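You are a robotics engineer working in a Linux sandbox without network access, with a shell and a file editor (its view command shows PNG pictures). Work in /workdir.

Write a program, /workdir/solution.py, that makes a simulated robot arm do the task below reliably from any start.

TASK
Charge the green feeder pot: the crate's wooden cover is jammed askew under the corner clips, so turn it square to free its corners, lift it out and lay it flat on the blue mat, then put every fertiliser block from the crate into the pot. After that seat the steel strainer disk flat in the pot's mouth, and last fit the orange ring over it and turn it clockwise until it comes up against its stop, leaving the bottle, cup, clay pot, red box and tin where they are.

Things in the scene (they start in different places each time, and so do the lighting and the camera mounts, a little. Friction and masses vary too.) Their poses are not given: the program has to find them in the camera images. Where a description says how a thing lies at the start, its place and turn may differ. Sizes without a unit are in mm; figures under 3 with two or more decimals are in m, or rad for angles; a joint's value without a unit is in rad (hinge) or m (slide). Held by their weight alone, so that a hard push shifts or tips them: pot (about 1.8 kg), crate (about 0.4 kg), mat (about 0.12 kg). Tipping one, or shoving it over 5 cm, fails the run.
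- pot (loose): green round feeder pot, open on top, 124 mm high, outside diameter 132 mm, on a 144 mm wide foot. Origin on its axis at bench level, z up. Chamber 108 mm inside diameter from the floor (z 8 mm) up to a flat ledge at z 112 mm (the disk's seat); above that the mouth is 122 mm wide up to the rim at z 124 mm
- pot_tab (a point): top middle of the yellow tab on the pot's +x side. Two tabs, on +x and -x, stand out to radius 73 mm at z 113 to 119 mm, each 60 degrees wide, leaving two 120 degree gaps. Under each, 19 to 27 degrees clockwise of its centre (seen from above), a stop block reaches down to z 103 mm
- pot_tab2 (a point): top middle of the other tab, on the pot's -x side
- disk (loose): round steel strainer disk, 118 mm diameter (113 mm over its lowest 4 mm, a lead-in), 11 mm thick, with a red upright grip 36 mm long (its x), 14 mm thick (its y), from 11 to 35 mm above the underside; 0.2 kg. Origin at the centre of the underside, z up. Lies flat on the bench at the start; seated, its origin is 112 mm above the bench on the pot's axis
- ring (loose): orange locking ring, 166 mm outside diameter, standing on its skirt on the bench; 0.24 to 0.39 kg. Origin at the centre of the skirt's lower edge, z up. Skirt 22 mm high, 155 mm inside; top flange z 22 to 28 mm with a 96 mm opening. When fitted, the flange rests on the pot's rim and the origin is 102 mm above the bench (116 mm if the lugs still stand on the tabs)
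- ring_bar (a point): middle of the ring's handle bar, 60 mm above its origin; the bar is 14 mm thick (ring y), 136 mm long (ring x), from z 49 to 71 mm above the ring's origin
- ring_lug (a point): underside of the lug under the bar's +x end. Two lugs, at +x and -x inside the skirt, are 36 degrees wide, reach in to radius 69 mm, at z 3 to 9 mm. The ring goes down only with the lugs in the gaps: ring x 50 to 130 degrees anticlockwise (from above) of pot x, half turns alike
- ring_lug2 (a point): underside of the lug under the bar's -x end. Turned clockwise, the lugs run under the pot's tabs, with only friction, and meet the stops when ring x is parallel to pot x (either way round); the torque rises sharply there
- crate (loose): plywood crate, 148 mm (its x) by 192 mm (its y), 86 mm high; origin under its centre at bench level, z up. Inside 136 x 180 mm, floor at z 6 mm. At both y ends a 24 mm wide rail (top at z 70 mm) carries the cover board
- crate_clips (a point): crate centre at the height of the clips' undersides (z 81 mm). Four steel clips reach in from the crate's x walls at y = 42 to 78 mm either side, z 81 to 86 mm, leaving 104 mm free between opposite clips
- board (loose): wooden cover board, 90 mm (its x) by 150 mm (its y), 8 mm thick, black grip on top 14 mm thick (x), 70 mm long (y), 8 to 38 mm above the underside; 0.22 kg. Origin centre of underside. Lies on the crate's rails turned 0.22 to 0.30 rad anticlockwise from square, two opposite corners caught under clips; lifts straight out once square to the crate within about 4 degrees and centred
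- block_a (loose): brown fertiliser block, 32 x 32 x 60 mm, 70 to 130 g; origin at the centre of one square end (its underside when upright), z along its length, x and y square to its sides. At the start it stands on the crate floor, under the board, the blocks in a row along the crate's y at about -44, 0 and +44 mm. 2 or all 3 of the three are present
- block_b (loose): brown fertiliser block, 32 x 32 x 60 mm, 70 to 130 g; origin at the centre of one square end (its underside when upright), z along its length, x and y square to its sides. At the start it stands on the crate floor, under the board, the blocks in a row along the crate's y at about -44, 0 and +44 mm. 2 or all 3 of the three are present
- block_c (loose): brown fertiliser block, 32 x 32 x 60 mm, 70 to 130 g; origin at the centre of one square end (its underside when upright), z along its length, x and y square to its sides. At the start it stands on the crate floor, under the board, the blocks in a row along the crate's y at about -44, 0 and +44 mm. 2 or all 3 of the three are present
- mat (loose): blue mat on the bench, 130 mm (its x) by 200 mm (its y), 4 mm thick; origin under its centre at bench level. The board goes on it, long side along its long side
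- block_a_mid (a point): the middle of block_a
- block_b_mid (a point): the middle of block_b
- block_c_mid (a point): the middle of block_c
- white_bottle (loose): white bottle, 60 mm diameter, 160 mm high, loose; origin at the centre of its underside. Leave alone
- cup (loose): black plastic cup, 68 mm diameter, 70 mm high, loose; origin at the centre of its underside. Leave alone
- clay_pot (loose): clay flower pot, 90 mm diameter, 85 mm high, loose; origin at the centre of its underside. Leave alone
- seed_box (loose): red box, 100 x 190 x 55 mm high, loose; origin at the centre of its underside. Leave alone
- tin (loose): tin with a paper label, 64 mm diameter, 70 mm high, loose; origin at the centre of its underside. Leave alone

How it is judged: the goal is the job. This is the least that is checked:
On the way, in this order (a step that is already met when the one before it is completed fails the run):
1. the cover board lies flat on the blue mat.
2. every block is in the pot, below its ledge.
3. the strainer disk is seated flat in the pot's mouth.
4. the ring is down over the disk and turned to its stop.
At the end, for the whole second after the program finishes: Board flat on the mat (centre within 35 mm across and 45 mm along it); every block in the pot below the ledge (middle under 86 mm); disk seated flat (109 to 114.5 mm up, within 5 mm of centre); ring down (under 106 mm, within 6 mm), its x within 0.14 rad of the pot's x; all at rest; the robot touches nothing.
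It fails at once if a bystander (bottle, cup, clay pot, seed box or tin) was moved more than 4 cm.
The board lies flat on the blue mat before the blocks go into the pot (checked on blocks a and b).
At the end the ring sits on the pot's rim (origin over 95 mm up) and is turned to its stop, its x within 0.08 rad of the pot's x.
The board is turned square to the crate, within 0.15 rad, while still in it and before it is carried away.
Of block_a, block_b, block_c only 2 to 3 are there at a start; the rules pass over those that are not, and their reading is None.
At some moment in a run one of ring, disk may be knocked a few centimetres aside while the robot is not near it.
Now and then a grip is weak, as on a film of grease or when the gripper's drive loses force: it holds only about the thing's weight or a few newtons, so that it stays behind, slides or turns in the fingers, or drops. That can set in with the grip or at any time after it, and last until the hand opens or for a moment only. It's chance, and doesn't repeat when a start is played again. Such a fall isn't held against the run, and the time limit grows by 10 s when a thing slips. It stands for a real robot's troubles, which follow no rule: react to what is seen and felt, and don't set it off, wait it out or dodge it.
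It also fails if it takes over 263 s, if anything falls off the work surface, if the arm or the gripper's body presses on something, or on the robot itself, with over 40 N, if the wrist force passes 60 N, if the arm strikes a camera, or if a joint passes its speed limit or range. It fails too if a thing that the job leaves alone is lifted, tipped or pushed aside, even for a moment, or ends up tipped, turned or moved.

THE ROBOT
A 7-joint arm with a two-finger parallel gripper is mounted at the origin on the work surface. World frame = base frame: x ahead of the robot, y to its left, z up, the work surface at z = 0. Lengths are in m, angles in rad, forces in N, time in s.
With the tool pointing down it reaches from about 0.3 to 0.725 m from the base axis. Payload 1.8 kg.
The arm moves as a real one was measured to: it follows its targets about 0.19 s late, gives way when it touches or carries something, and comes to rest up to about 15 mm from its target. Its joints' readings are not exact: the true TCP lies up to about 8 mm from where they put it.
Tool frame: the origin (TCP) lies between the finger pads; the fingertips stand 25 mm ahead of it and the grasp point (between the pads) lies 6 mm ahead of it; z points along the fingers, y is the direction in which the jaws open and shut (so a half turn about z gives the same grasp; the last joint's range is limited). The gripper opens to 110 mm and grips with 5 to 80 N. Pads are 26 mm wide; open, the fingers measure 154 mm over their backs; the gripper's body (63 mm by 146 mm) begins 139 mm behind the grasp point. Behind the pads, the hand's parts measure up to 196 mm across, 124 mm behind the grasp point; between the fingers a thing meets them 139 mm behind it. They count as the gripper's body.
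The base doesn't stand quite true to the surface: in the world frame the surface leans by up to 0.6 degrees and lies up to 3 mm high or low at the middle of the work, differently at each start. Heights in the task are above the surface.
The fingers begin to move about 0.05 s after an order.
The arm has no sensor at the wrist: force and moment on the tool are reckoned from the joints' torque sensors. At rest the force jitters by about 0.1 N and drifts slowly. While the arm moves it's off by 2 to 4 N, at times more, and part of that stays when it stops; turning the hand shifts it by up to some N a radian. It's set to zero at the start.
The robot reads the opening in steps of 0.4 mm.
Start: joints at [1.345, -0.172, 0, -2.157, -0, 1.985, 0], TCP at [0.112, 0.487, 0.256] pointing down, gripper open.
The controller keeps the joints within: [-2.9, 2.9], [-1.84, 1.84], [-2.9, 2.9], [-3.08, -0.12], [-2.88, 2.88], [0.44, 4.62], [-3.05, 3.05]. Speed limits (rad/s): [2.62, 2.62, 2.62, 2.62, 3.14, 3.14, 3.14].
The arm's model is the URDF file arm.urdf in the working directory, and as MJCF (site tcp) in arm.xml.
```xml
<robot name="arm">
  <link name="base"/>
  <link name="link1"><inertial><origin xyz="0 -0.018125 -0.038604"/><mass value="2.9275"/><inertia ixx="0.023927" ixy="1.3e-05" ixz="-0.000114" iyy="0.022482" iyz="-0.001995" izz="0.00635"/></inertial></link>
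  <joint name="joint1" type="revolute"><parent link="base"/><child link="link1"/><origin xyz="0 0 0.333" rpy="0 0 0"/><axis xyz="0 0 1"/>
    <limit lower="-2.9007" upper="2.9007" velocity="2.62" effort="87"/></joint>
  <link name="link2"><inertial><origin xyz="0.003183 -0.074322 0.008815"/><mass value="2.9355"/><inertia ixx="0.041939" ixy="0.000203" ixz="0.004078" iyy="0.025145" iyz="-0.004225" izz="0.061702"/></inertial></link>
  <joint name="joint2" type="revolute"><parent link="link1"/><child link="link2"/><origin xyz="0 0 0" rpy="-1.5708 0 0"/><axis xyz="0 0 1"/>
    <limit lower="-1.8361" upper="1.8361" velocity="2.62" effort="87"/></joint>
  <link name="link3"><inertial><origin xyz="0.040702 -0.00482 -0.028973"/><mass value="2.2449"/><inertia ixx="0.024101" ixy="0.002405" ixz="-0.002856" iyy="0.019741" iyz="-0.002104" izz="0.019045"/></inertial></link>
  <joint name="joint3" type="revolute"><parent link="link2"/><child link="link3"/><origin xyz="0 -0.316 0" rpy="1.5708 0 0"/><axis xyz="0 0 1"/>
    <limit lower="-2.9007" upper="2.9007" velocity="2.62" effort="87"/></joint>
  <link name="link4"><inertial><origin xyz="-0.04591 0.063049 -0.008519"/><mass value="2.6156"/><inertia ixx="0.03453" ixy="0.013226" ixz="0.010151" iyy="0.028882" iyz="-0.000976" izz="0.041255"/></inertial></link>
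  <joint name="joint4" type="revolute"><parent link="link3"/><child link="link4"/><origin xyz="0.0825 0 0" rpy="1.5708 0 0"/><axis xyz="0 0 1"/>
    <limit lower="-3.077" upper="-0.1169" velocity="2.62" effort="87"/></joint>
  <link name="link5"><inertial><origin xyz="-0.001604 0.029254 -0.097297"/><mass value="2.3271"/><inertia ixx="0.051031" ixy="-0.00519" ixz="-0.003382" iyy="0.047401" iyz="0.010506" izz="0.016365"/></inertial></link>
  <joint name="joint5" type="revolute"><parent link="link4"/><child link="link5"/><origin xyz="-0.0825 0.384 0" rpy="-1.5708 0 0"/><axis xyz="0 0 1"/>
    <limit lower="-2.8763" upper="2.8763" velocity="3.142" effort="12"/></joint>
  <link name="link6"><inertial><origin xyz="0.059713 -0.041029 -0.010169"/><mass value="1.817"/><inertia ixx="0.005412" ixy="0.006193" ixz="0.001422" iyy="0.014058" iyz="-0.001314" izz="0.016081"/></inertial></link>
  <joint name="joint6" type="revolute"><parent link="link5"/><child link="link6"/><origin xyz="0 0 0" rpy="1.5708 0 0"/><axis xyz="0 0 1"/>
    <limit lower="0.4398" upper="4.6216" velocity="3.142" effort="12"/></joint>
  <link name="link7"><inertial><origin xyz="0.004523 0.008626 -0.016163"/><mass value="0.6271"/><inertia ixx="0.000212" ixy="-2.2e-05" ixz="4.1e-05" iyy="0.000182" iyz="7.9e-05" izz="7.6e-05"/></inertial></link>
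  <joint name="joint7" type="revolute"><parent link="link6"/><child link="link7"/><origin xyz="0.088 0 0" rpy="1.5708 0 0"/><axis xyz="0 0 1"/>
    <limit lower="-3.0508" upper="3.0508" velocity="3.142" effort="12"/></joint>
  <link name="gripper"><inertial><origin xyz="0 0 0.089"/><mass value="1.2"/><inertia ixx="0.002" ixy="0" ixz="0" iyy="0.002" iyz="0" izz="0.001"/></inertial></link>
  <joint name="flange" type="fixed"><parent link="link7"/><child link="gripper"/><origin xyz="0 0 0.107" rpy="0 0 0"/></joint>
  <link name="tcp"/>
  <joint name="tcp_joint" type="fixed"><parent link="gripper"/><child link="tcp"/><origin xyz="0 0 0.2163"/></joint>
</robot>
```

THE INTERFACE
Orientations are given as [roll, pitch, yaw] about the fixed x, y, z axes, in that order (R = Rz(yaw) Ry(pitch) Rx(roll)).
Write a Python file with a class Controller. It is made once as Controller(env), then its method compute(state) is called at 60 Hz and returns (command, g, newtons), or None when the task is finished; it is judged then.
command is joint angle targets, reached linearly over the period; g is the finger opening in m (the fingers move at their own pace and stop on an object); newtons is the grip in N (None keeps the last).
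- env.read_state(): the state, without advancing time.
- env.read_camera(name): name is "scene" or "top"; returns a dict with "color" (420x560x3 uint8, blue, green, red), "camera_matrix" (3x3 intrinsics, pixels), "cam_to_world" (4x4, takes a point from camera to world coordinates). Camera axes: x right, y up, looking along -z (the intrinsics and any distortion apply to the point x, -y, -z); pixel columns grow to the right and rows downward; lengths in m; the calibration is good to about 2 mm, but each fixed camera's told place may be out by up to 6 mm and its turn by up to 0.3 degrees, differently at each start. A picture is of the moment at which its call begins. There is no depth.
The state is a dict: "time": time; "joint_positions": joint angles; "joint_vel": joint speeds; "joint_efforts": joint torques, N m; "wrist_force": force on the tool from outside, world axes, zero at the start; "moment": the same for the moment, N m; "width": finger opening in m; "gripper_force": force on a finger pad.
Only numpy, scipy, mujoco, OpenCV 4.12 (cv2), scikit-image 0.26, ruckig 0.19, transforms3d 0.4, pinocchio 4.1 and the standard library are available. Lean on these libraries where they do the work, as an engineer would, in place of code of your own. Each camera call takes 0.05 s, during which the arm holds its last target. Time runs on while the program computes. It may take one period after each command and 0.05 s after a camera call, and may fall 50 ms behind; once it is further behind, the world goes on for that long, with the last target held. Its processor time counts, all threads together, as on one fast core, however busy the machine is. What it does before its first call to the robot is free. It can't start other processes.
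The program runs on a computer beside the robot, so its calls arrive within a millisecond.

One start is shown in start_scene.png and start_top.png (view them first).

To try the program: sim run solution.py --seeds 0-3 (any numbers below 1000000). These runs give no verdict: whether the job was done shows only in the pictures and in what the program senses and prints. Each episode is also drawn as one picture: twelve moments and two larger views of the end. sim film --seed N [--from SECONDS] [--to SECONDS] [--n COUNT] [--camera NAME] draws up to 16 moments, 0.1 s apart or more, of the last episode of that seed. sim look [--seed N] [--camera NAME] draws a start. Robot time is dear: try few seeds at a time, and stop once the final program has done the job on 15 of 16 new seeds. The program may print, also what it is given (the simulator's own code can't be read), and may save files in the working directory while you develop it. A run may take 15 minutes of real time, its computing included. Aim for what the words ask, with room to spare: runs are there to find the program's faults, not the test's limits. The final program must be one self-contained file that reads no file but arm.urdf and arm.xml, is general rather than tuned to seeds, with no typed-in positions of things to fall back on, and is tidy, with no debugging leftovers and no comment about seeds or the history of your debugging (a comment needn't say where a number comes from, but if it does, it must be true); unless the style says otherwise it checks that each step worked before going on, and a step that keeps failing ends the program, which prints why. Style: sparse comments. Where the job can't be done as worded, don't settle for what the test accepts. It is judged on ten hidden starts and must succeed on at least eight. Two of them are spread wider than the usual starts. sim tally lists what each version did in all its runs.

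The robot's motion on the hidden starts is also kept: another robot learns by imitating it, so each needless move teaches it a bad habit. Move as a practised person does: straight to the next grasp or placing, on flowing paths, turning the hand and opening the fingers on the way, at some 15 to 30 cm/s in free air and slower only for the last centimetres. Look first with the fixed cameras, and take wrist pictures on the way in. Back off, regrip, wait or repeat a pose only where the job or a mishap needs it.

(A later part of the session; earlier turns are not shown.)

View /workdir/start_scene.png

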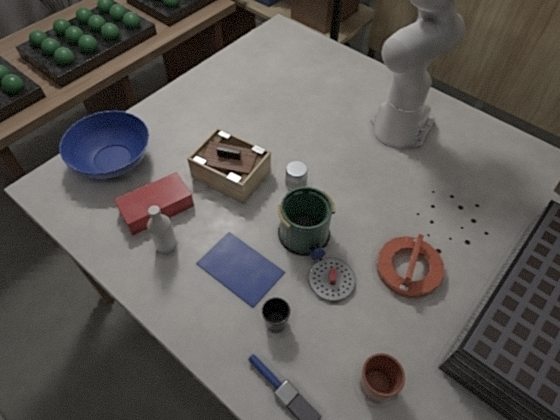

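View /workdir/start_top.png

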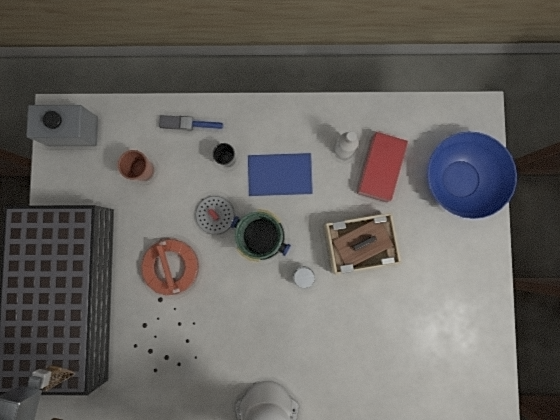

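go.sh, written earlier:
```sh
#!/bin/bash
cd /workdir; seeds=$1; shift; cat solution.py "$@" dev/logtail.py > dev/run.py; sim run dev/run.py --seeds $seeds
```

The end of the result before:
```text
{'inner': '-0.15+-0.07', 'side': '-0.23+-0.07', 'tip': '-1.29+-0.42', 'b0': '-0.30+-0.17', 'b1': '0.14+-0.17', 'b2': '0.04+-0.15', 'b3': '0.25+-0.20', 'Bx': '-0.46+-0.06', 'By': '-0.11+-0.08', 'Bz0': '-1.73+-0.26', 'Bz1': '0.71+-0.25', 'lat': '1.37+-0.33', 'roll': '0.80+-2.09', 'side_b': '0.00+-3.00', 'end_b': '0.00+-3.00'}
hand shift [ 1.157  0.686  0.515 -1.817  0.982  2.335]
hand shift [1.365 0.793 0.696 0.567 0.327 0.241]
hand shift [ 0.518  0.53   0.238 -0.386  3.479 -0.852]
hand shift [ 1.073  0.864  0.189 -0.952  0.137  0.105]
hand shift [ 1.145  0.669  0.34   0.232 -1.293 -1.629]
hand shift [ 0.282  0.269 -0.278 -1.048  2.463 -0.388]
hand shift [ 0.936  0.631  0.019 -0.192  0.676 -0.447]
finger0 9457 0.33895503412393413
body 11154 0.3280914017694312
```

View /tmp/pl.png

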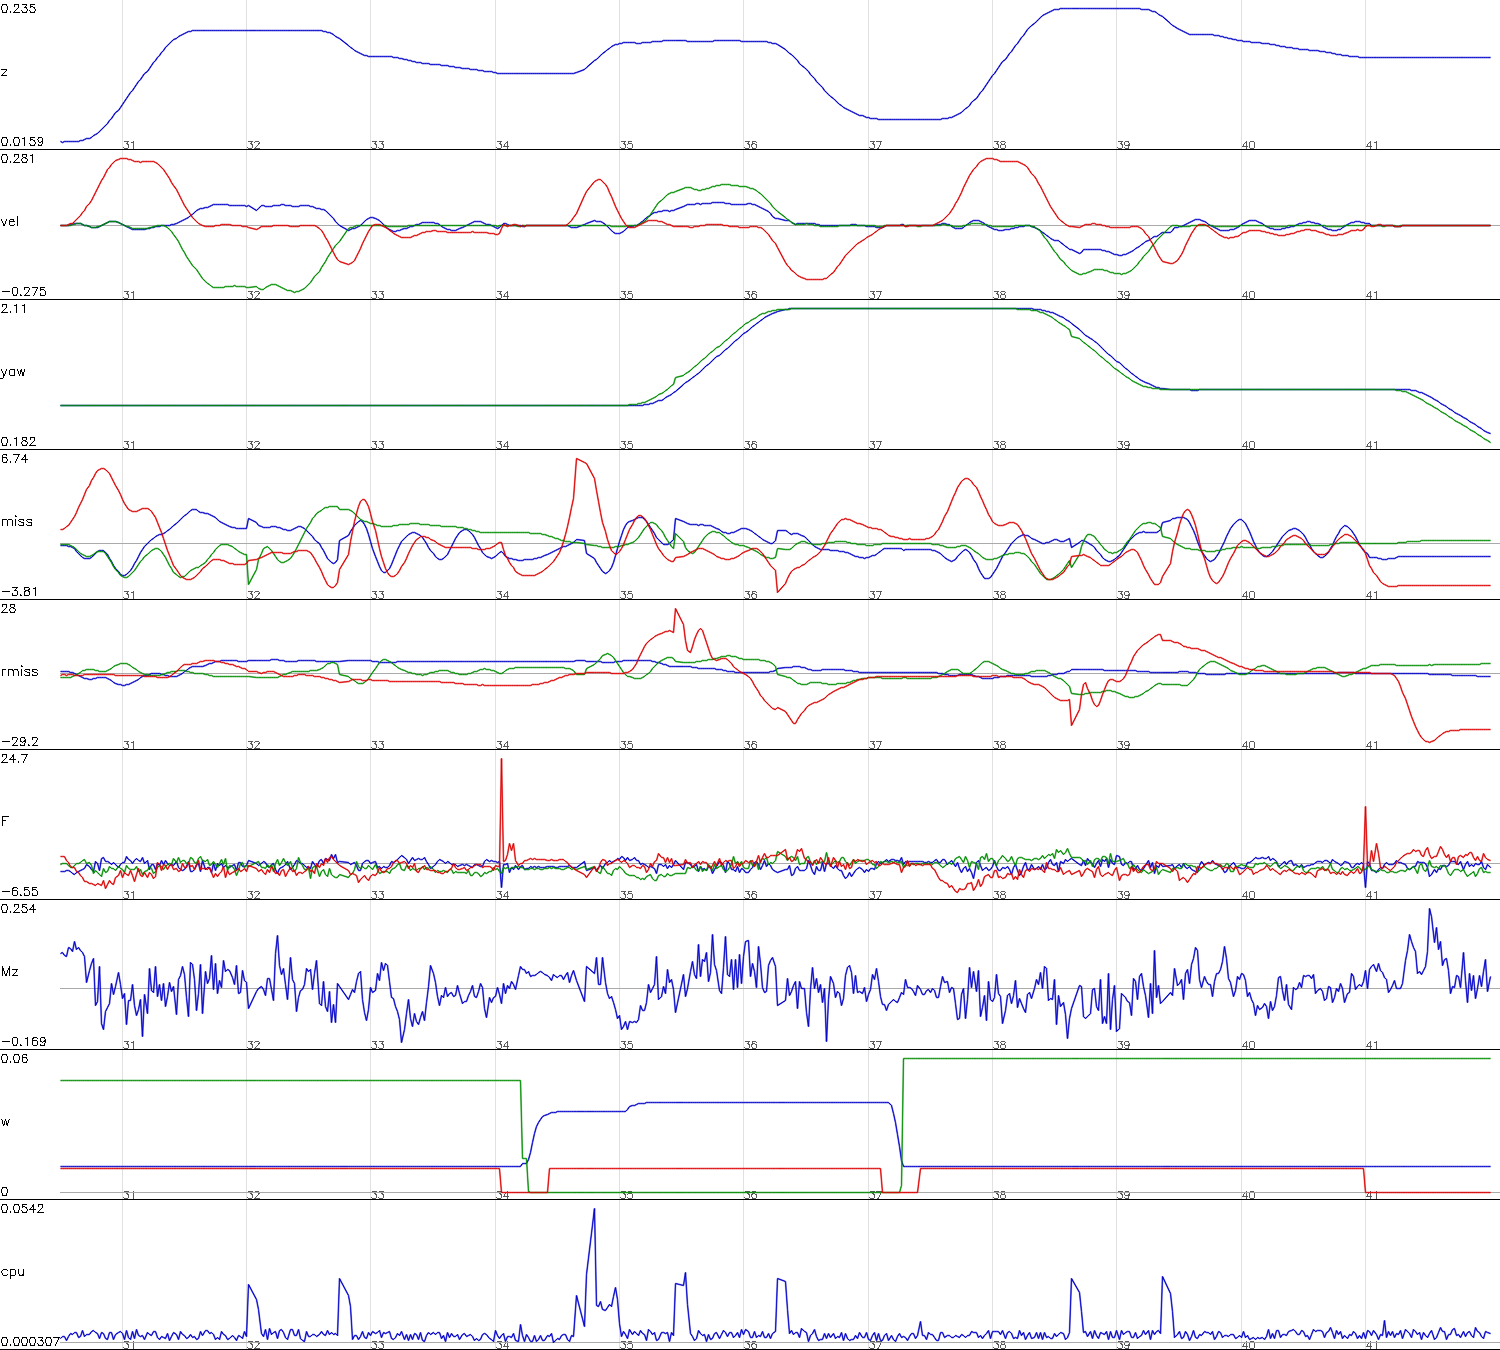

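```bash
cd /workdir && wc -l solution.py && sed -n 1,520p solution.py
```

```bash
cd /workdir && sed -n 520,980p solution.py
```

```bash
cd /workdir && sed -n 980,1500p solution.py
```

```bash
cd /workdir && ls dev data pics | head -120; cat dev/go.sh dev/logtail.py dev/pl.py dev/vis.py; sim tally
```

```text
1572 solution.py
"""Charge the feeder pot: cover off, blocks in, strainer disk seated, locking ring turned home.

Things are located by fitting their outlines to the two fixed cameras. Pictures of the hand, taken on the way,
tie the joint readings to the same frame, whose z = 0 is the bench. The job is a generator that yields once per
control period; long computations yield BUSY so that the arm keeps moving meanwhile.
"""
import time
from collections import deque
from dataclasses import dataclass
from itertools import product

import cv2
import mujoco
import numpy as np
from scipy.linalg import block_diag
from scipy.spatial.transform import Rotation

cv2.setNumThreads(1)

MM = 1e-3
DT = 1 / 60
X, Y, Z = np.eye(3)
BUSY = 'busy'


class Mishap(Exception):
    """A step went wrong in a way that another try may mend."""


class Failure(Exception):
    """The job cannot go on."""


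# ---------------------------------------------------------------- geometry

def rotation(vec):
    return cv2.Rodrigues(np.asarray(vec, float))[0]


def pose(x=0.0, y=0.0, z=0.0, yaw=0.0, pitch=0.0, roll=0.0):
    T = np.eye(4)
    T[:3, :3] = rotation(Z * yaw) @ rotation(Y * pitch) @ rotation(X * roll)
    T[:3, 3] = x, y, z
    return T


def yaw_of(T):
    return np.arctan2(-T[0, 1], T[1, 1])


def tilt_of(T):
    return np.arccos(min(abs(T[2, 2]), 1))


def azimuth(T):
    return np.arctan2(T[1, 3], T[0, 3])


def apart(T, S):
    """Level distance between two frames."""
    return np.linalg.norm(T[:2, 3] - S[:2, 3])


def transform(T, points):
    return points @ T[:3, :3].T + T[:3, 3]


def displaced(T, twist):
    """T moved by a small twist (shift, turn) about the world origin."""
    out = T.copy()
    out[:3, :3] = rotation(twist[3:]) @ T[:3, :3]
    out[:3, 3] += twist[:3] + np.cross(twist[3:], T[:3, 3])
    return out


def difference(T, S):
    """Shift and turn that take frame S to frame T."""
    return np.r_[T[:3, 3] - S[:3, 3], Rotation.from_matrix(T[:3, :3] @ S[:3, :3].T).as_rotvec()]


def twists_about(point):
    """Columns: the world twists of unit shifts along, and unit turns about, x, y, z at a point."""
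    B = np.eye(6)
    B[:3, 3:] = np.cross(point, np.eye(3)).T
    return B


def nearest(angle, to, period=np.pi):
    return to + (angle - to + period / 2) % period - period / 2


def unit(v):
    return v / np.linalg.norm(v, axis=-1, keepdims=True)


def polar(radius, angle):
    return np.stack([radius * np.cos(angle), radius * np.sin(angle)], -1)


def grid(reach, step, *axes):
    k = np.arange(-round(reach / step), round(reach / step) + 1) * step
    axes = np.array(axes or (X, Y))
    return np.array(list(product(k, repeat=len(axes)))) @ axes


def smooth(stages, value, dt, lag):
    """Advance a chain of first-order filters in place."""
    for stage in stages:
        stage += (value - stage) * (1 - np.exp(-dt / lag))
        value = stage


def kind_of(name):
    return name.rstrip('012')


# ---------------------------------------------------------------- what things look like (sizes in mm)

CHANNELS = {'blue': (1, -.5, -.5), 'green': (-.5, 1, -.5), 'yellow': (-1, .5, .5), 'red': (0, -1, 1),
            'warm': (-1, 0, 1), 'cool': (1, 0, -1), 'umber': (.9, -1.9, 1), 'brown': (.89, -1.96, .97),
            'dark': (-.11, -.59, -.3), 'bright': (.11, .59, .3)}
FINGER = np.array([(0, 0), (2.5, 0), (14.3, 25), (24.8, 50), (33, 75), (38.5, 100), (0, 100)])


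@dataclass
class Marks:
    """Points on a thing's edges (these have faces), or on lines and spots, that stand out in a colour channel."""
    channel: str
    contrast: float
    points: np.ndarray
    tangents: np.ndarray
    faces: np.ndarray = None
    part: str = None
    lost_against: tuple = ()
    coarse: bool = True
    fine: bool = True
    creases: bool = True


def rectangle(sx, sy):
    return np.array([(-1, -1), (1, -1), (1, 1), (-1, 1)]) * (sx / 2, sy / 2)


def circle(radius, sides=48):
    return polar(radius, np.arange(sides) * 2 * np.pi / sides)


def prism(polygon, z0, z1, step=7.0):
    """Samples on a prism's edges: point, tangent and the normals of the two faces that meet there."""
    a = np.c_[polygon, np.zeros(len(polygon))]
    b = np.roll(a, -1, 0)
    normals = unit(np.cross(b - a, Z))
    rows = []
    for i, n in enumerate(normals):
        for p, q, other in ((a[i] + Z * z0, b[i] + Z * z0, -Z), (a[i] + Z * z1, b[i] + Z * z1, Z),
                            (a[i] + Z * z0, a[i] + Z * z1, normals[i - 1])):
            count = round(np.linalg.norm(q - p) / step)
            rows += [(p + (q - p) * (k + .5) / count, unit(q - p), n, other) for k in range(count)]
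    return np.array(rows)


def hole(polygon, z):
    rows = prism(polygon, z - 1, z)
    rows[:, 2] *= -1
    return rows[rows[:, 3, 2] > .5]


def placed(rows, axes=(X, Y, Z), shift=(0, 0, 0)):
    rows = rows @ np.array(axes)
    rows[:, 0] += shift
    return rows


def edges(channel, contrast, *shapes, **more):
    rows = np.concatenate(shapes)
    return Marks(channel, contrast, rows[:, 0] * MM, rows[:, 1], rows[:, 2:], **more)


def lines(channel, contrast, xy, z, directions, **more):
    points, tangents = np.c_[xy, np.full(len(xy), z)] * MM, np.c_[directions, np.zeros(len(xy))]
    return Marks(channel, contrast, points, tangents, **more)


def build_marks():
    tab = np.radians(np.r_[-27:28:4.5, 153:208:4.5])
    rim = np.arange(48) * np.pi / 24
    holes = np.r_[circle(46, 20), circle(34, 14)]
    spigots = [placed(prism(circle(19, 16), 82, 94), (Z, s * X, s * Y), (0, 0, 30)) for s in (-1, 1)]
    wall = prism(circle(65.5), 8, 124)
    clips = [placed(prism(rectangle(20, 36), 81, 86), shift=(x, y, 0)) for x in (-62, 62) for y in (-60, 60)]
    reddish = ('finger', 'ring', 'board', 'block', 'grip')
    warm = (*reddish, 'crate')
    return {
        'mat': [edges('blue', .15, prism(rectangle(130, 200), 0, 4, 10))],
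        'crate': [edges('warm', .05, prism(rectangle(148, 192), 0, 86, 9), lost_against=warm),
                  edges('bright', .12, hole(rectangle(136, 180), 86)),
                  edges('cool', .05, *clips, part='clip', lost_against=('none',), fine=False)],
        'board': [edges('red', .04, prism(rectangle(90, 150), 0, 8), lost_against=reddish),
                  edges('cool', .06, prism(rectangle(14, 70), 8, 38, 5), part='handle', lost_against=('handle',))],
        'pot': [edges('dark', .2, wall[wall[:, 0, 2] > 20], prism(circle(72), 0, 8), lost_against=('pot',),
                      creases=False),
                lines('bright', .04, polar(63.5, rim), 124, polar(1, rim + np.pi / 2), coarse=False),
                edges('blue', .1, *spigots, part='spigot', lost_against=('mat',), creases=False),
                lines('yellow', .02, polar(69.5, tab), 119, polar(1, tab + np.pi / 2), part='tab', fine=False)],
        'disk': [lines('dark', .08, np.r_[holes, holes], 11, np.repeat(np.eye(2), len(holes), 0)),
                 edges('red', .1, prism(rectangle(36, 14), 11, 35, 4), part='grip', lost_against=warm, fine=False)],
        'ring': [edges('warm', .15, prism(circle(84.6, 16), 0, 28, 8), hole(circle(48, 16), 28),
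                       prism(rectangle(136, 13), 50, 71, 6), lost_against=warm)],
        'block': [edges('brown', .04, prism(rectangle(32, 32), -30, 30, 5), lost_against=('block', 'finger'))],
        'body': [edges('cool', .1, prism(rectangle(47, 143), 158, 230, 7), coarse=False)],
        'finger': [edges('warm', .06, placed(prism(FINGER, -12, 12, 5), (Y, Z, X)), lost_against=warm)],
    }


def box(size, centre, turn=0.0):
    return dict(type=mujoco.mjtGeom.mjGEOM_BOX, size=np.array(size) / 2 * MM, pos=np.array(centre) * MM,
                quat=(np.cos(turn / 2), 0, 0, np.sin(turn / 2)))


def cylinder(radius, z0, z1):
    return dict(type=mujoco.mjtGeom.mjGEOM_CYLINDER, size=np.array([radius, (z1 - z0) / 2, 0]) * MM,
                pos=Z * (z0 + z1) / 2 * MM)


def capsule(radius, a, b):
    return dict(type=mujoco.mjtGeom.mjGEOM_CAPSULE, size=(radius * MM, 0, 0), fromto=np.r_[a, b] * MM)


def tube(inner, outer, z0, z1, angles=np.arange(16) * np.pi / 8):
    size = outer - inner, 2 * outer * np.tan(np.pi / 16), z1 - z0
    return [box(size, (*polar((inner + outer) / 2, a), (z0 + z1) / 2), a) for a in angles]


def build_solids():
    """Rough solids by body and part, for lines of sight and clearances."""
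    sides = (-1, 1)
    finger = {'finger': [box((24, (t0 + t1) / 2, h1 - h0), (0, (t0 + t1) / 4, (h0 + h1) / 2))
                         for (t0, h0), (t1, h1) in zip(FINGER[1:-2], FINGER[2:-1])],
              'arm': [box((30, 43, 55), (0, 21.5, 128))]}
    block = {'block': [box((32, 32, 60), (0, 0, 0))]}
    return {
        'link2': {'arm': [capsule(80, (0, 0, 0), (0, -316, 0))]},
        'link3': {'arm': [capsule(75, (82, 60, 0), (82, -60, 0))]},
        'link4': {'arm': [capsule(70, (0, 0, 0), (-82, 130, 0))]},
        'link5': {'arm': [capsule(62, (0, 0, -250), (0, 70, -60)), capsule(60, (0, 80, 0), (0, 0, 0))]},
        'link6': {'arm': [capsule(55, (0, 0, 0), (88, 0, 0))]},
        'link7': {'arm': [cylinder(50, -85, 107), box((60, 66, 36), (42, 42, 82), np.pi / 4)]},
        'body': {'body': [box((48, 144, 72), (0, 0, 194))]},
        'finger0': finger, 'finger1': finger,
        'mat': {'mat': [box((130, 200, 4), (0, 0, 2))]},
        'crate': {'crate': [box((148, 192, 6), (0, 0, 3))]
                  + [box((6, 192, 86), (71 * s, 0, 43)) for s in sides]
                  + [box((148, 6, 86), (0, 93 * s, 43)) for s in sides]
                  + [box((136, 24, 10), (0, 78 * s, 65)) for s in sides],
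                  'clip': [box((20, 36, 5.4), (62 * s, 60 * t, 83.5)) for s in sides for t in sides]},
        'board': {'board': [box((90, 150, 8), (0, 0, 4))], 'handle': [box((14, 70, 30), (0, 0, 23))]},
        'pot': {'pot': [cylinder(72, 0, 8)] + tube(54, 65, 8, 112) + tube(61, 65, 112, 124),
                'tab': tube(66, 73, 113, 119, np.radians([-18, 0, 18, 162, 180, 198])),
                'spigot': [box((38, 12, 38), (0, 88 * s, 30)) for s in sides]
                + [box((28, 16, 28), (0, 74 * s, 30)) for s in sides]},
        'disk': {'disk': [cylinder(59, 0, 11)], 'grip': [box((36, 14, 24), (0, 0, 23))]},
        'ring': {'ring': tube(48, 82.5, 22, 28) + tube(77.5, 82.5, 0, 22) + [box((136, 14, 22), (0, 0, 60))]
                 + [box((14, 14, 22), (61 * s, 0, 39)) for s in sides]},
        'block0': block, 'block1': block, 'block2': block,
    }


class World:
    """The present belief about where things are."""

    def __init__(self):
        spec = mujoco.MjSpec.from_file('arm.xml')
        solids, parts = build_solids(), {}
        loose = [name for name in solids if not name.startswith('link')]
        for name, groups in solids.items():
            body = spec.worldbody.add_body(name=name, mocap=True) if name in loose else spec.body(name)
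            for part, geoms in groups.items():
                for geom in geoms:
                    label = f'g{len(parts)}'
                    body.add_geom(name=label, contype=0, conaffinity=0, **geom)
                    parts[label] = part
        self.model = spec.compile()
        self.data = mujoco.MjData(self.model)
        self.parts = np.array([parts[self.model.geom(i).name] for i in range(self.model.ngeom)] + ['none'])
        self.marks = build_marks()
        self.poses = {}
        for name in loose:
            self.forget(name)

    def stage(self, name, T):
        """Set a solid somewhere for the time being, without changing the belief."""
        i = self.model.body(name).mocapid[0]
        self.data.mocap_pos[i] = T[:3, 3]
        mujoco.mju_mat2Quat(self.data.mocap_quat[i], T[:3, :3].ravel())
        mujoco.mj_kinematics(self.model, self.data)

    def put(self, name, T):
        self.poses[name] = T
        self.stage(name, T)

    def forget(self, name):
        self.poses.pop(name, None)
        self.stage(name, pose(z=-5))

    def rays(self, origin, targets):
        """Part hit by each ray, and how far beyond its target."""
        vec = targets - origin
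        reach = np.linalg.norm(vec, axis=1)
        ids, dist = np.empty(len(vec), np.int32), np.empty(len(vec))
        mujoco.mj_multiRay(self.model, self.data, origin, (vec / reach[:, None]).ravel(), None, True, -1,
                           ids, dist, None, len(vec), 3.0)
        return self.parts[ids], np.where(ids < 0, 1.0, dist - reach)

    def clearance(self, H, opening, but, enough):
        """Least gap, up to `enough`, between the hand at pose H and the known things but one."""
        def geoms(names):
            return np.flatnonzero(np.isin(self.model.geom_bodyid, [self.model.body(n).id for n in names]))
        hand = hand_parts(H, opening)
        for name, T in hand.items():
            self.stage(name, T)
        a, b = geoms(hand), geoms(self.poses.keys() - {but})
        centres, radii = self.data.geom_xpos, self.model.geom_rbound
        near = np.linalg.norm(centres[a, None] - centres[b], axis=2) < radii[a, None] + radii[b] + enough
        return min([enough] + [mujoco.mj_geomDistance(self.model, self.data, a[i], b[j], enough, None)
                               for i, j in np.argwhere(near)])


def hand_parts(H, opening):
    return {'body': H, 'finger0': H @ pose(y=opening / 2), 'finger1': H @ pose(y=-opening / 2, yaw=np.pi)}


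# ---------------------------------------------------------------- pictures

MARK_SIGMA = 0.8
BLOCK_HUE = .04
FLAT = np.array([20, 20, 1e-3, 1e-3, 1e-3, 300]) * MM
FREE = np.array([20, 20, 20, 200, 200, 300]) * MM
CELL = 4 * MM
BENCH = np.stack(np.meshgrid(np.arange(.15, .9, CELL), np.arange(-.6, .6, CELL), indexing='ij'), -1)
# Colour channel and level, then the patch's height, inner and outer radius, and a plain annulus that sets it off.
PATCHES = {'mat': ('blue', .15, 4, 0, 65, 104, 117), 'crate': ('warm', .04, 75, 0, 75, 120, 135),
           'pot': ('green', .022, 110, 50, 66, 0, 85), 'ring': ('warm', .2, 28, 50, 82, 0, 98),
           'disk': ('red', .12, 30, 0, 12, 0, 45), 'board': ('red', .05, 8, 0, 48, 88, 100),
           'block': (None, 0, 32, 0, 15, 36, 48)}


class View:
    """One picture, scaled so that the bench is white, with its camera's pose and the robot's state."""

    def __init__(self, shot, T, state):
        self.raw, self.K, self.T, self.state = shot['color'], shot['camera_matrix'], T, state
        self.white = np.median(self.raw[100:340:6, 120:440:6].reshape(-1, 3), 0)
        linear = (np.arange(256, dtype=np.float32) / np.float32(self.white.mean())) ** 2
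        light = cv2.LUT(cv2.cvtColor(self.raw, cv2.COLOR_BGR2GRAY), linear)
        self.channels = {'light': cv2.GaussianBlur(light, (3, 3), .6)}

    @property
    def eye(self):
        return self.T[:3, 3]

    def sample(self, channel, uv):
        if channel not in self.channels:
            image = cv2.transform(self.raw.astype(np.float32), (CHANNELS[channel] / self.white)[None])
            self.channels[channel] = cv2.GaussianBlur(image, (5, 5), .7)
        flat = uv.reshape(len(uv), -1, 2).astype(np.float32)
        return cv2.remap(self.channels[channel], flat, None, cv2.INTER_LINEAR,
                         borderMode=cv2.BORDER_REPLICATE).reshape(uv.shape[:-1])

    def project(self, points):
        """Pixels, and their derivatives by the points."""
        M = self.K @ (self.T[:3, :3] * (1, -1, -1)).T
        h = (points - self.eye) @ M.T
        uv = h[..., :2] / h[..., 2:]
        return uv, (M[:2] - uv[..., None] * M[2]) / h[..., 2, None, None]

    def hue(self, uv):
        """Rises from yellow plywood to red-brown fertiliser, whatever the shade."""
        return self.sample('umber', uv) / (self.sample('bright', uv) + .02)


@dataclass
class Sighting:
    """The marks of one kind that a camera should see. Sharp ones are matched by brightness, not by colour."""
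    view: View
    marks: Marks
    local: np.ndarray
    across: np.ndarray
    sharp: bool

    def response(self, uv):
        """How much the picture at uv (mark, trial, 2) looks like each mark."""
        def at(k):
            return self.view.sample('light' if self.sharp else self.marks.channel, uv + k * self.across[:, None])
        if self.sharp:
            inner, outer = at(-.7), at(.7)
            step = {'bright': inner - outer, 'dark': outer - inner}.get(self.marks.channel, np.abs(inner - outer))
            return step / (.06 * np.sqrt(inner + outer + .05))
        raw = at(0) - (at(-2) + at(2)) / 2 if self.marks.faces is None else at(-1.5) - at(1.5)
        return raw / self.marks.contrast

    def pixels(self, T):
        return self.view.project(transform(T, self.local))

    def offsets(self, T, reach):
        """Pixel offset from each mark to its best match, the match's weight, and the derivative by a twist."""
        uv, J = self.pixels(T)
        steps = np.arange(-reach, reach + .1, .5)
        profile = self.response(uv[:, None] + steps[:, None] * self.across[:, None])
        middle = profile[:, 1:-1]
        peaks = np.where((middle > profile[:, :-2]) & (middle >= profile[:, 2:]), middle, 0)
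        k, rows = 1 + (peaks / (1 + (2 * steps[1:-1] / reach) ** 2)).argmax(1), np.arange(len(uv))
        a, b, c = profile[rows, k - 1], profile[rows, k], profile[rows, k + 1]
        offset = steps[k] + np.clip(.25 * (c - a) / np.maximum(2 * b - a - c, 1e-6), -.5, .5)
        g = np.einsum('ni,nij->nj', self.across, J)
        return offset, np.clip(peaks[rows, k - 1] - .4, 0, 1), np.c_[g, np.cross(transform(T, self.local), g)]


def sight(world, name, T, views, fine=False):
    """Sightings of a thing at pose T: the marks that are unhidden and should show."""
    world.stage(name, T)
    found = []
    for view, marks in product(views, world.marks[kind_of(name)]):
        if not (marks.fine if fine else marks.coarse):
            continue
        own = marks.part or kind_of(name)
        local, points, tangents = marks.points, transform(T, marks.points), marks.tangents @ T[:3, :3].T
        to_eye = unit(view.eye - points)
        out = unit(np.cross(tangents, to_eye) + 1e-12)
        if marks.faces is None:
            part, beyond = world.rays(view.eye, points)
            keep = (part == own) & (beyond > -4 * MM) & (to_eye @ T[:3, 2] > .2)
        else:
            faces = marks.faces @ T[:3, :3].T
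            facing = np.einsum('nij,nj->ni', faces, to_eye)
            shown = facing.prod(1) < 0
            if fine and marks.creases:
                shown |= (facing.min(1) > 0) & ((faces[:, 0] * faces[:, 1]).sum(1) < .5)
            shown &= np.abs((tangents * to_eye).sum(1)) < .95
            out *= np.sign(np.einsum('nij,nj->n', faces, out))[:, None]
            local, tangents, points, out = local[shown], tangents[shown], points[shown], out[shown]
            inner, depth = world.rays(view.eye, points - 2 * MM * out)
            outer, beyond = world.rays(view.eye, points + 3 * MM * out)
            confusing = ('tab', 'spigot', 'arm', 'clip', *(() if fine else marks.lost_against))
            keep = (inner == own) & (depth > -35 * MM) & (beyond > -12 * MM) & ~np.isin(outer, confusing)
        uv, J = view.project(points)
        keep &= (uv > 5).all(1) & (uv < np.array(view.raw.shape[1::-1]) - 6).all(1)
        if keep.any():
            along = np.einsum('nij,nj->ni', J[keep], tangents[keep])
            across = unit(along[:, ::-1] * (1, -1))
            across *= np.sign(np.einsum('ni,nij,nj->n', across, J[keep], out[keep]))[:, None]
            found.append(Sighting(view, marks, local[keep], across, fine and marks.faces is not None))
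    return found


def count_marks(sightings):
    return sum(len(s.local) for s in sightings)


def shift_scores(sightings, T, shifts):
    """Match, from -1 to 1, for each trial shift of the thing."""
    total = np.zeros(len(shifts))
    for s in sightings:
        uv, J = s.pixels(T)
        total += np.tanh(s.response(uv[:, None] + shifts @ J.mean(0).T)).sum(0)
    return total / (count_marks(sightings) + 8)


def normal_equations(sightings, T, reach):
    """Robust information matrix and vector for a twist of the thing, and the share of marks matched."""
    H, g, matched = np.zeros((6, 6)), np.zeros(6), 0
    for s in sightings:
        offset, weight, A = s.offsets(T, reach)
        matched += ((weight > .1) & (np.abs(offset) < 1)).sum()
        weight = weight / (1 + (offset / (.35 * reach)) ** 2) ** 2 / MARK_SIGMA ** 2
        H += A.T @ (A * weight[:, None])
        g += A.T @ (weight * offset)
    return H, g, matched / (count_marks(sightings) + 3)


def refine(world, name, T, views, spread=FLAT):
    """Pose near T that best fits the pictures, and the share of marks matched."""
    B = twists_about(T[:3, 3]) * spread
    start, x, share = T, np.zeros(6), 0.0
    for reach, fine in ((3, False), (2, True)):
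        sightings = sight(world, name, T, views, fine)
        for _ in range(3):
            H, g, share = normal_equations(sightings, T, reach)
            x += np.linalg.solve(B.T @ H @ B + np.eye(6), B.T @ g - x)
            T = displaced(start, B @ x)
        yield BUSY
    return T, share


def search(world, name, trials, views, shifts, fine=False):
    """Best score and pose among trial poses, each with every shift."""
    best = -1.0, trials[0]
    for T in trials:
        scores = shift_scores(sight(world, name, T, views, fine), T, shifts)
        if scores.max() > best[0]:
            best = scores.max(), pose(*shifts[scores.argmax()]) @ T
        yield BUSY
    return best


def turned(T, turns):
    """T turned about its own origin by each rotation vector."""
    return [displaced(T, twists_about(T[:3, 3])[:, 3:] @ turn) for turn in turns]


def spun(T, reach=np.pi / 2, step=np.pi / 24):
    return turned(T, grid(reach, step, Z))


def wood_hue(world, view):
    points = transform(world.poses['crate'], np.array([(x, y, 66) for x in (-45, -35, 35, 45)
                                                       for y in range(-40, 41, 8)]) * MM)
    clear = world.rays(view.eye, points)[0] == 'crate'
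    return np.median(view.hue(view.project(points)[0])[clear]) if clear.sum() > 5 else -.02
```

```text

def block_coloured(world, view, uv):
    light = view.sample('bright', uv)
    return ((view.hue(uv) > min(wood_hue(world, view) + BLOCK_HUE, .04)) & (view.sample('warm', uv) > .13 * light)
            & (view.sample('red', uv) < .13) & (light < .7))


def block_top(world, name, T, view):
    """Pixels on a block's top that nothing hides and that no other block lies behind."""
    lying = tilt_of(T) > np.pi / 4
    along = T[:3, 2] * 2 if lying else T[:3, 0]
    points = T[:3, 3] + Z * (16 if lying else 30) * MM + grid(9 * MM, 3 * MM, along, unit(np.cross(Z, along)))
    world.stage(name, pose(z=-5))
    part, beyond = world.rays(view.eye, points)
    world.stage(name, T)
    return view.project(points)[0][(part != 'block') & (beyond > 0)]


def block_cover(world, name, T, views):
    """Share of a block's visible top that has a block's colour."""
    tops = [(view, block_top(world, name, T, view)) for view in views]
    hits = [hit for view, uv in tops if len(uv) for hit in block_coloured(world, view, uv)]
    return sum(hits) / (len(hits) + 3)


class Slot:
    """What the pictures so far say about one of the three places for a block in the crate."""
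    SHIFTS = grid(7 * MM, MM)

    def __init__(self, crate, y):
        self.y, self.hues = y, []
        self.scores = -np.square(self.SHIFTS / (3 * MM)).sum(1) / 2
        self.follow(crate)

    def follow(self, crate):
        self.centre = crate @ pose(0, self.y, 36 * MM)

    @property
    def pose(self):
        return pose(*self.SHIFTS[self.scores.argmax()]) @ self.centre

    @property
    def hue(self):
        return np.mean(self.hues) if len(self.hues) > 12 else np.inf

    def add(self, world, name, view):
        uv = block_top(world, name, self.centre, view)
        if len(uv):
            self.hues.extend(view.hue(uv) - wood_hue(world, view))
        for fine in (False, True):
            sightings = sight(world, name, self.centre, [view], fine)
            self.scores += shift_scores(sightings, self.centre, self.SHIFTS) * count_marks(sightings) / 3


def patches(world, view, kind, count, lift=0.0):
    """Likeliest places for a thing that stands `lift` above the bench, going by its colour alone."""
    channel, level, height, inner, outer, plain_from, plain_to = PATCHES[kind]
    uv, _ = view.project(np.dstack([BENCH, np.full(BENCH.shape[:2], height * MM + lift)]))
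    mask = view.sample(channel, uv) > level if channel else block_coloured(world, view, uv)
    r = np.hypot(*np.mgrid[-36:37, -36:37]) * CELL / MM
    core = (r >= inner) & (r <= outer)
    rest = ~core & (r >= plain_from) & (r <= plain_to)
    fit = cv2.filter2D(mask.astype(np.float32), -1, core / core.sum() - rest / rest.sum(),
                       borderType=cv2.BORDER_CONSTANT)
    places = []
    while len(places) < count and fit.max() > .25:
        places.append(BENCH[np.unravel_index(fit.argmax(), fit.shape)])
        fit[np.linalg.norm(BENCH - places[-1], axis=2) < min(2.5 * outer, 70) * MM] = 0
    return places


def adjust_cameras(world, views, names, offset):
    """Refine both cameras and the things' poses together, in a frame whose z = 0 is the bench.

    The second camera starts out shifted by `offset`. Returns the twist that the new frame gives the robot's base.
    """
    middle = np.mean([world.poses[name][:3, 3] for name in names], 0)
    bench = twists_about(middle) * np.array([1e-3, 1e-3, 1.7, 4.5, 4.5, 1e-3]) * MM
    mount_sigma = 2.5 * MM
    mounts = [twists_about(view.eye) * mount_sigma for view in views]
    things = [twists_about(world.poses[name][:3, 3]) * FLAT for name in names]
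    B = block_diag(bench, *mounts, *things).reshape(3 + len(names), 6, -1)
    cameras, bodies = B[0] + B[1:3], B[3:]
    told, start, x = [view.T for view in views], dict(world.poses), np.zeros(B.shape[2])
    x[12:15] = offset / mount_sigma
    views[1].T = pose(*offset) @ told[1]
    for reach, fine in ((4, False), (2, True)):
        seen = [(name, body - camera, sight(world, name, world.poses[name], [view], fine))
                for name, body in zip(names, bodies) for view, camera in zip(views, cameras)]
        for _ in range(3):
            H, g = np.eye(len(x)), -x
            for name, D, sightings in seen:
                h, b, _ = normal_equations(sightings, world.poses[name], reach)
                H, g = H + D.T @ h @ D, g + D.T @ b
            x = x + np.linalg.solve(H, g)
            for view, T, camera in zip(views, told, cameras):
                view.T = displaced(T, camera @ x)
            for name, body in zip(names, bodies):
                world.put(name, displaced(start[name], body @ x))
    return B[0] @ x


# ---------------------------------------------------------------- the arm

class Kinematics:
    """Pose of the hand frame: origin between the fingertips, y along the jaws, z back up the fingers.

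    The errors are a twist of the base (6), joint offsets (7) and a local shift (3).
    """
    TIP = pose(z=25 * MM, roll=np.pi)

    def __init__(self):
        self.model = mujoco.MjModel.from_xml_path('arm.xml')
        self.data = mujoco.MjData(self.model)

    def hand(self, q, errors):
        self.data.qpos[:] = q + errors[6:13]
        mujoco.mj_kinematics(self.model, self.data)
        T = np.eye(4)
        T[:3, :3], T[:3, 3] = self.data.site_xmat[0].reshape(3, 3), self.data.site_xpos[0]
        T = displaced(T @ self.TIP, errors[:6])
        T[:3, 3] += errors[13:16]
        return T

    def jacobian(self, point):
        """For a point carried by the hand, at the angles last given."""
        return np.c_[np.cross(self.data.xaxis, point - self.data.xanchor), self.data.xaxis].T

    def inertia(self, acceleration):
        torque = np.zeros(7)
        mujoco.mj_comPos(self.model, self.data)
        mujoco.mj_makeM(self.model, self.data)
        mujoco.mj_mulM(self.model, self.data, torque, acceleration)
        return torque

    def solve(self, target, q, errors):
        """Joint angles for a hand pose near that of q, keeping joints 3 and 5 small."""
        keep = 3e-5 * np.diag([0, 0, 6, 0, 1, 0, 0])
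        for _ in range(3):
            T = self.hand(q, errors)
            J, e = self.jacobian(T[:3, 3]), difference(target, T)
            q = q + np.linalg.solve(J.T @ J + keep + (1e-7 + e[:3] @ e[:3]) * np.eye(7), J.T @ e - keep @ q)
        return q


def coordinates(H):
    """Hand pose as (x, y, z, yaw, pitch, roll), the yaw taken within a half turn of the arm's direction."""
    yaw, pitch, roll = Rotation.from_matrix(H[:3, :3]).as_euler('ZYX')
    return np.r_[H[:3, 3], nearest(yaw, azimuth(H), 2 * np.pi), pitch, roll]


@dataclass
class Stroke:
    """One smooth move in the hand's coordinates; strokes that overlap in time add up."""
    start: float
    duration: float
    ramp: float
    change: np.ndarray
    bow: np.ndarray

    @property
    def end(self):
        return self.start + self.duration

    def at(self, t):
        def ramped(u):
            r = min(max(u, 0), self.ramp)
            return (r - self.ramp / np.pi * np.sin(np.pi * r / self.ramp)) / 2 + max(u - self.ramp, 0)
        cruise, elapsed = self.duration - self.ramp, min(t - self.start, self.duration)
        s = (ramped(elapsed) - ramped(elapsed - cruise)) / cruise
        return self.change * s + self.bow * 4 * s * (1 - s)


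class Arm:
    """Follows the planned strokes, making up for the servo's lag, friction and sag."""
    AXES = ('x', 'y', 'z', 'yaw', 'pitch', 'roll')
    LEVERS = np.array([1, 1, 1, .18, .4, .4])
    ACCELERATION = .85
    INNER_RADIUS = .38
    LIMITS = np.array([(-2.9, -1.84, -2.9, -3.08, -2.88, .44, -3.05), (2.9, 1.84, 2.9, -.12, 2.88, 4.62, 3.05)])
    JOINT_STIFFNESS, JOINT_DAMPING = np.diag([40., 30, 50, 25, 35, 25, 10]), np.diag([4., 6, 5, 5, 3, 2, 1])
    FLANGE_STIFFNESS, FLANGE_DAMPING = np.diag([400.] * 3 + [15.] * 3), np.diag([37.] * 3 + [2.] * 3)
    FRICTION = np.array([.75, 1.2, .4, 1, .4, .55, .42])
    SERVO_LAG = .045
    EASY_SPEEDS = np.array([1, .85, .85, .9, 1.1, 1.2, 1.8])
    FIRM, SLIDING, YIELDING = np.array([600., 600, 600, 20, 20, 25]), np.array([600., 600, 0, 0, 0, 25]), np.zeros(6)

    def __init__(self, kinematics, state, errors):
        self.kin, self.stamp, self.time, self.dt = kinematics, state['time'], 0.0, DT
        self.q, self.speed = state['joint_positions'].copy(), np.zeros(7)
        self.expected = np.array([self.q, self.q])
        self.errors = np.array([errors, errors])
        self.settled = coordinates(kinematics.hand(self.q, errors))
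        self.strokes, self.pace, self.plan_speed = [], np.ones(2)[:, None], np.zeros((2, 7))
        self.trim, self.feedback, self.miss = np.zeros(7), np.zeros(7), np.zeros(6)
        self.gains, self.load = self.FIRM, 0.0

    @property
    def goal(self):
        return self.settled + sum(s.change for s in self.strokes)

    @property
    def idle(self):
        return not self.strokes

    def planned(self, later=0.0):
        return self.settled + sum(s.at(self.time + later) for s in self.strokes)

    def move(self, speed, **targets):
        """Add a stroke that starts now and brings the goal to the given values."""
        goal = self.goal
        change = np.array([targets.get(axis, g) for axis, g in zip(self.AXES, goal)]) - goal
        middle, bow = goal[:2] + change[:2] / 2, np.zeros(6)
        if np.linalg.norm(change[:2]) > .3:
            bow[:2] = unit(middle) * max(self.INNER_RADIUS - np.linalg.norm(middle), 0)
        length = max(np.linalg.norm(change[:3]), np.abs(change * self.LEVERS).max())
        rate = self.ACCELERATION * 2 / np.pi
        ramp = max(min(speed / rate, np.sqrt(length / rate)), .22)
        self.strokes.append(Stroke(self.time, max(length / speed, ramp) + ramp, ramp, change, bow))
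        return self.strokes[-1]

    def brake(self):
        now, velocity = self.planned(), (self.planned(1e-3) - self.planned()) / 1e-3
        seconds = max(np.abs(velocity * self.LEVERS).max() / self.ACCELERATION, .05)
        self.settled = now - velocity * seconds / 2
        self.strokes = [Stroke(self.time - seconds, 2 * seconds, seconds, velocity * seconds, np.zeros(6))]

    def slow_for(self, speed, dt):
        """Slow the plan's clock where it would drive a joint faster than the servo follows well."""
        smooth(self.plan_speed, speed, dt, .04)
        soon = np.abs(speed + 4 * (self.plan_speed[0] - self.plan_speed[1]))
        smooth(self.pace, 1 / np.clip((soon / self.EASY_SPEEDS).max(), 1, 4), dt, .1)

    def command(self, state, errors, ahead):
        """Joint targets for this period; `ahead` leads them when they are about to be held."""
        dt = np.clip(state['time'] - self.stamp, DT, 4 * DT)
        pace = self.pace[1, 0]
        self.stamp, self.time = state['time'], self.time + pace * dt
        self.settled = self.settled + sum(s.change for s in self.strokes if s.end < self.time)
        self.strokes = [s for s in self.strokes if s.end >= self.time]
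        smooth(self.errors, errors, dt, .09)
        step = self.kin.solve(pose(*self.planned()), self.q, self.errors[1]) - self.q
        speed = step / max(dt, np.abs(step).max() / 2.3)
        q, acceleration = self.q + speed * dt, (speed - self.speed) * 2 / (dt + self.dt)
        self.slow_for(speed / pace, dt)
        smooth(self.expected, (q + self.q) / 2, dt, self.SERVO_LAG)
        self.q, self.speed, self.dt = q, speed, dt

        tip = self.kin.jacobian(self.kin.hand(q, self.errors[1])[:3, 3])
        flange = self.kin.jacobian(self.kin.data.xpos[-1])
        K = self.JOINT_STIFFNESS + flange.T @ self.FLANGE_STIFFNESS @ flange
        D = self.JOINT_DAMPING + flange.T @ self.FLANGE_DAMPING @ flange
        lag = self.expected[1] - state['joint_positions']
        lag_rate = (self.expected[0] - self.expected[1]) / self.SERVO_LAG - state['joint_vel']
        self.miss = tip @ lag
        firm = self.gains.all()
        pull = tip.T @ (self.gains * self.miss) + 5 * firm * lag
        self.trim = np.clip(self.trim + 3.5 * DT * pull, -5, 5)
        self.feedback = .5 * pull + .07 * K @ lag_rate if self.gains.any() else .8 * self.feedback
        friction = self.FRICTION * np.tanh(speed / .04 + .8 * firm * np.tanh(lag / .002))
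        torque = D @ speed + self.kin.inertia(acceleration) + friction + tip[2] * self.load + self.trim + self.feedback
        return np.clip(q + ahead * speed + np.linalg.solve(K, torque), self.LIMITS[0] + .02, self.LIMITS[1] - .02)


class HandEye:
    """Kalman filter for where the hand, and the thing in it, really are in the bench frame.

    The state is the 16 errors of the kinematics and a twist of the held thing in the hand frame.
    """
    LOCAL_SIGMA = .7 * MM

    def __init__(self, kinematics, world, base):
        self.kin, self.world = kinematics, world
        self.x = np.r_[base, np.zeros(16)]
        middle = np.mean([T[:3, 3] for T in world.poses.values()], 0)
        B = twists_about(middle) * np.array([3.5, 3.5, 2.5, 4, 4, 3]) * MM
        self.P = block_diag(B @ B.T, np.eye(7) * .003 ** 2, np.eye(3) * self.LOCAL_SIGMA ** 2, np.zeros((6, 6)))
        self.held, self.grip, self.place = None, np.eye(4), np.zeros(3)

    @property
    def errors(self):
        return self.x[:16]

    @property
    def in_hand(self):
        return displaced(self.grip, self.x[16:])

    def frames(self, state, x=None):
        """Poses of the hand's parts and the held thing, each with its world twist per unit of the state."""
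        x = self.x if x is None else x
        H = self.kin.hand(state['joint_positions'], x)
        S = np.c_[np.eye(6), self.kin.jacobian(np.zeros(3)), np.eye(6, 3)]
        out = {name: (T, np.c_[S, np.zeros((6, 6))]) for name, T in hand_parts(H, state['width']).items()}
        if self.held:
            in_hand = twists_about(H[:3, 3]) @ block_diag(H[:3, :3], H[:3, :3])
            out[self.held] = H @ displaced(self.grip, x[16:]), np.c_[S, in_hand]
        return out

    def stage(self, state, x=None):
        frames = self.frames(state, x)
        self.world.data.qpos[:] = state['joint_positions']
        for name, (T, _) in frames.items():
            self.world.stage(name, T)
        return frames

    def age(self, state):
        """The local shift fades as the hand moves on."""
        place = self.kin.hand(state['joint_positions'], self.x)[:3, 3]
        keep = np.ones(len(self.x))
        keep[13:16] = np.exp(-np.linalg.norm(place - self.place) / .3)
        self.P = self.P * np.outer(keep, keep) + np.diag(1 - keep ** 2) * self.LOCAL_SIGMA ** 2
        self.x, self.place = self.x * keep, place

    def update(self, state, directions, known, sigma):
        """Take in that, along some directions of shift and turn, the held thing is at a known pose."""
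        self.age(state)
        T, S = self.frames(state)[self.held]
        C = directions @ np.linalg.solve(twists_about(T[:3, 3]), S)
        gain = self.P @ C.T @ np.linalg.inv(C @ self.P @ C.T + np.diag(np.square(sigma)))
        self.x = self.x + gain @ directions @ difference(known, T)
        self.P = self.P - gain @ C @ self.P

    def take(self, state, name, T, sigma):
        """The jaws centre and square the thing; along the pads and in height it stays where it lay."""
        H = self.kin.hand(state['joint_positions'], self.x)
        G = np.linalg.solve(H, T)
        centred = pose(G[0, 3], 0, G[2, 3], pitch=np.arctan2(G[0, 2], G[2, 2]))
        self.grip = centred @ pose(yaw=nearest(0, yaw_of(np.linalg.solve(centred, G)), np.pi / 2))
        self.held, self.x[16:] = name, 0
        self.P = block_diag(self.P[:16, :16], np.diag(np.square([.02, .0003, .02, .004, .05, .006])))
        self.update(state, block_diag([H[:3, 0], Z], H[:3, 1]), T, [sigma, .4 * MM, .004])

    def rest(self, state, T):
        self.update(state, np.eye(6)[2:3], T, [.5 * MM])

    def loosen(self):
        """Allow that the thing has slid or swung in the fingers."""
        self.P[16:, 16:] += np.diag(np.square([.003, 0, .008, 0, .06, 0]))

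    def see(self, view, names):
        """Correct the state by a picture of some of the frames; tells whether they were recognised."""
        self.age(view.state)
        frames = self.stage(view.state)
        origin, S = frames[names[0]][0][:3, 3], frames[names[0]][1]
        image_axes = view.T[:3, :2].T
        C = image_axes @ np.linalg.solve(twists_about(origin), S)[:3]
        spread, x = C @ self.P @ C.T, self.x
        if np.trace(spread) > (2.5 * MM) ** 2:
            shifts = grid(min(3 * np.sqrt(np.trace(spread)), 18 * MM), 1.5 * MM, *image_axes)
            scores = sum(shift_scores(sight(self.world, n, frames[n][0], [view]), frames[n][0], shifts) for n in names)
            x = x + self.P @ C.T @ np.linalg.solve(spread, image_axes @ shifts[scores.argmax()])
            yield BUSY
        frames = self.stage(view.state, x)
        seen = [sight(self.world, n, frames[n][0], [view], fine=True) for n in names]
        counts = [count_marks(s) for s in seen]
        if sum(counts) < 25:
            return False
        yield BUSY
        bias = twists_about(origin) * np.array([.5, .5, .5, 5, 5, 5]) * MM
        for _ in range(4):
            h, g, shares = zip(*(normal_equations(s, frames[n][0], 2) for s, n in zip(seen, names)))
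            dilution = np.eye(6) + sum(h) @ bias @ bias.T
            information = S.T @ np.linalg.solve(dilution, sum(h)) @ S
            P = np.linalg.solve(np.eye(len(x)) + self.P @ information, self.P)
            x = self.x + P @ (S.T @ np.linalg.solve(dilution, sum(g)) + information @ (x - self.x))
            frames = self.frames(view.state, x)
        if np.average(shares, weights=counts) < .58:
            return False
        self.x, self.P = x, (P + P.T) / 2
        return True


# ---------------------------------------------------------------- the job

FAST, BRISK, CREEP = .27, .22, .028
TRANSIT = 180 * MM
MAT_TOP, FLOOR, RAILS, RING_DOWN, SEAT, RIM = np.array([4, 6, 70, 102, 112, 124]) * MM
RING_ENTRY = np.radians(70)
LEAN = np.radians(22)
LOOSE_ON_BLOCK = 37 * MM
WRIST_RANGE = 2.7
TRIES = 5


@dataclass
class Hold:
    """How a thing is gripped: the hand's frame in the thing's, jaw widths, grip force and the thing's weight."""
    frame: np.ndarray
    thickness: float
    opening: float
    force: float
    weight: float


HOLDS = {'board': Hold(pose(z=16 * MM, yaw=np.pi / 2), 14 * MM, 42 * MM, 50, 2.2),
         'disk': Hold(pose(z=17 * MM), 14 * MM, 36 * MM, 50, 2.0),
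         'ring': Hold(pose(z=53 * MM), 14 * MM, 40 * MM, 60, 3.1),
         'block': Hold(pose(z=20 * MM), 32 * MM, 50 * MM, 40, 1.0)}


class Controller:
    def __init__(self, env):
        self.env, self.world, self.kin = env, World(), Kinematics()
        self.poses = self.world.poses
        self.arm = self.eye = self.state = None
        self.cameras = {}
        self.opening, self.force, self.ahead = 110 * MM, 30, 0.0
        self.loads = deque(maxlen=30)
        self.guarded = True
        self.slots, self.empty_slot, self.strays, self.filled = {}, None, [], []
        self.steps = self.job()

    def compute(self, state):
        self.state, began = state, time.process_time()
        self.loads.append(np.r_[state['wrist_force'], state['moment']])
        try:
            while next(self.steps) == BUSY and (self.arm is None or time.process_time() - began < .008):
                pass
        except StopIteration:
            return None
        except Failure as failure:
            print('Stopped:', failure)
            return None
        ahead, self.ahead = self.ahead, 0.0
        return self.arm.command(self.env.read_state(), self.eye.errors, ahead), self.opening, self.force

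    def job(self):
        yield from self.survey()
        yield from self.attempt('board', self.move_cover)
        yield from self.move_blocks()
        yield from self.attempt('disk', self.seat_disk)
        yield from self.attempt('ring', self.lock_ring)
        yield from self.settle()
        print('Done: cover on the mat,', len(self.filled), 'blocks in the pot, disk seated, ring at its stop')

    def attempt(self, name, step):
        """Run a step until it works, finding the thing again after each mishap."""
        for tries in range(TRIES):
            try:
                return (yield from step(name))
            except Mishap as mishap:
                print('Trying again:', mishap)
                reason = mishap
            self.guarded = False
            yield from self.recover(name, thorough=tries > 1)
            self.guarded = True
        raise Failure(f'{TRIES} tries failed, the last because {reason}')

    # ---- waiting, feeling and moving

    def until(self, done):
        while not done():
            yield
            if self.guarded and self.eye.held and not self.gripping(self.eye.held):
                raise Mishap(f'the {kind_of(self.eye.held)} slipped in the fingers')
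            if self.guarded and np.linalg.norm(self.arm.miss[:3]) > 14 * MM:
                raise Mishap('something is in the way of the hand')

    def wait(self, seconds):
        end = self.arm.time + seconds
        yield from self.until(lambda: self.arm.time >= end)
```

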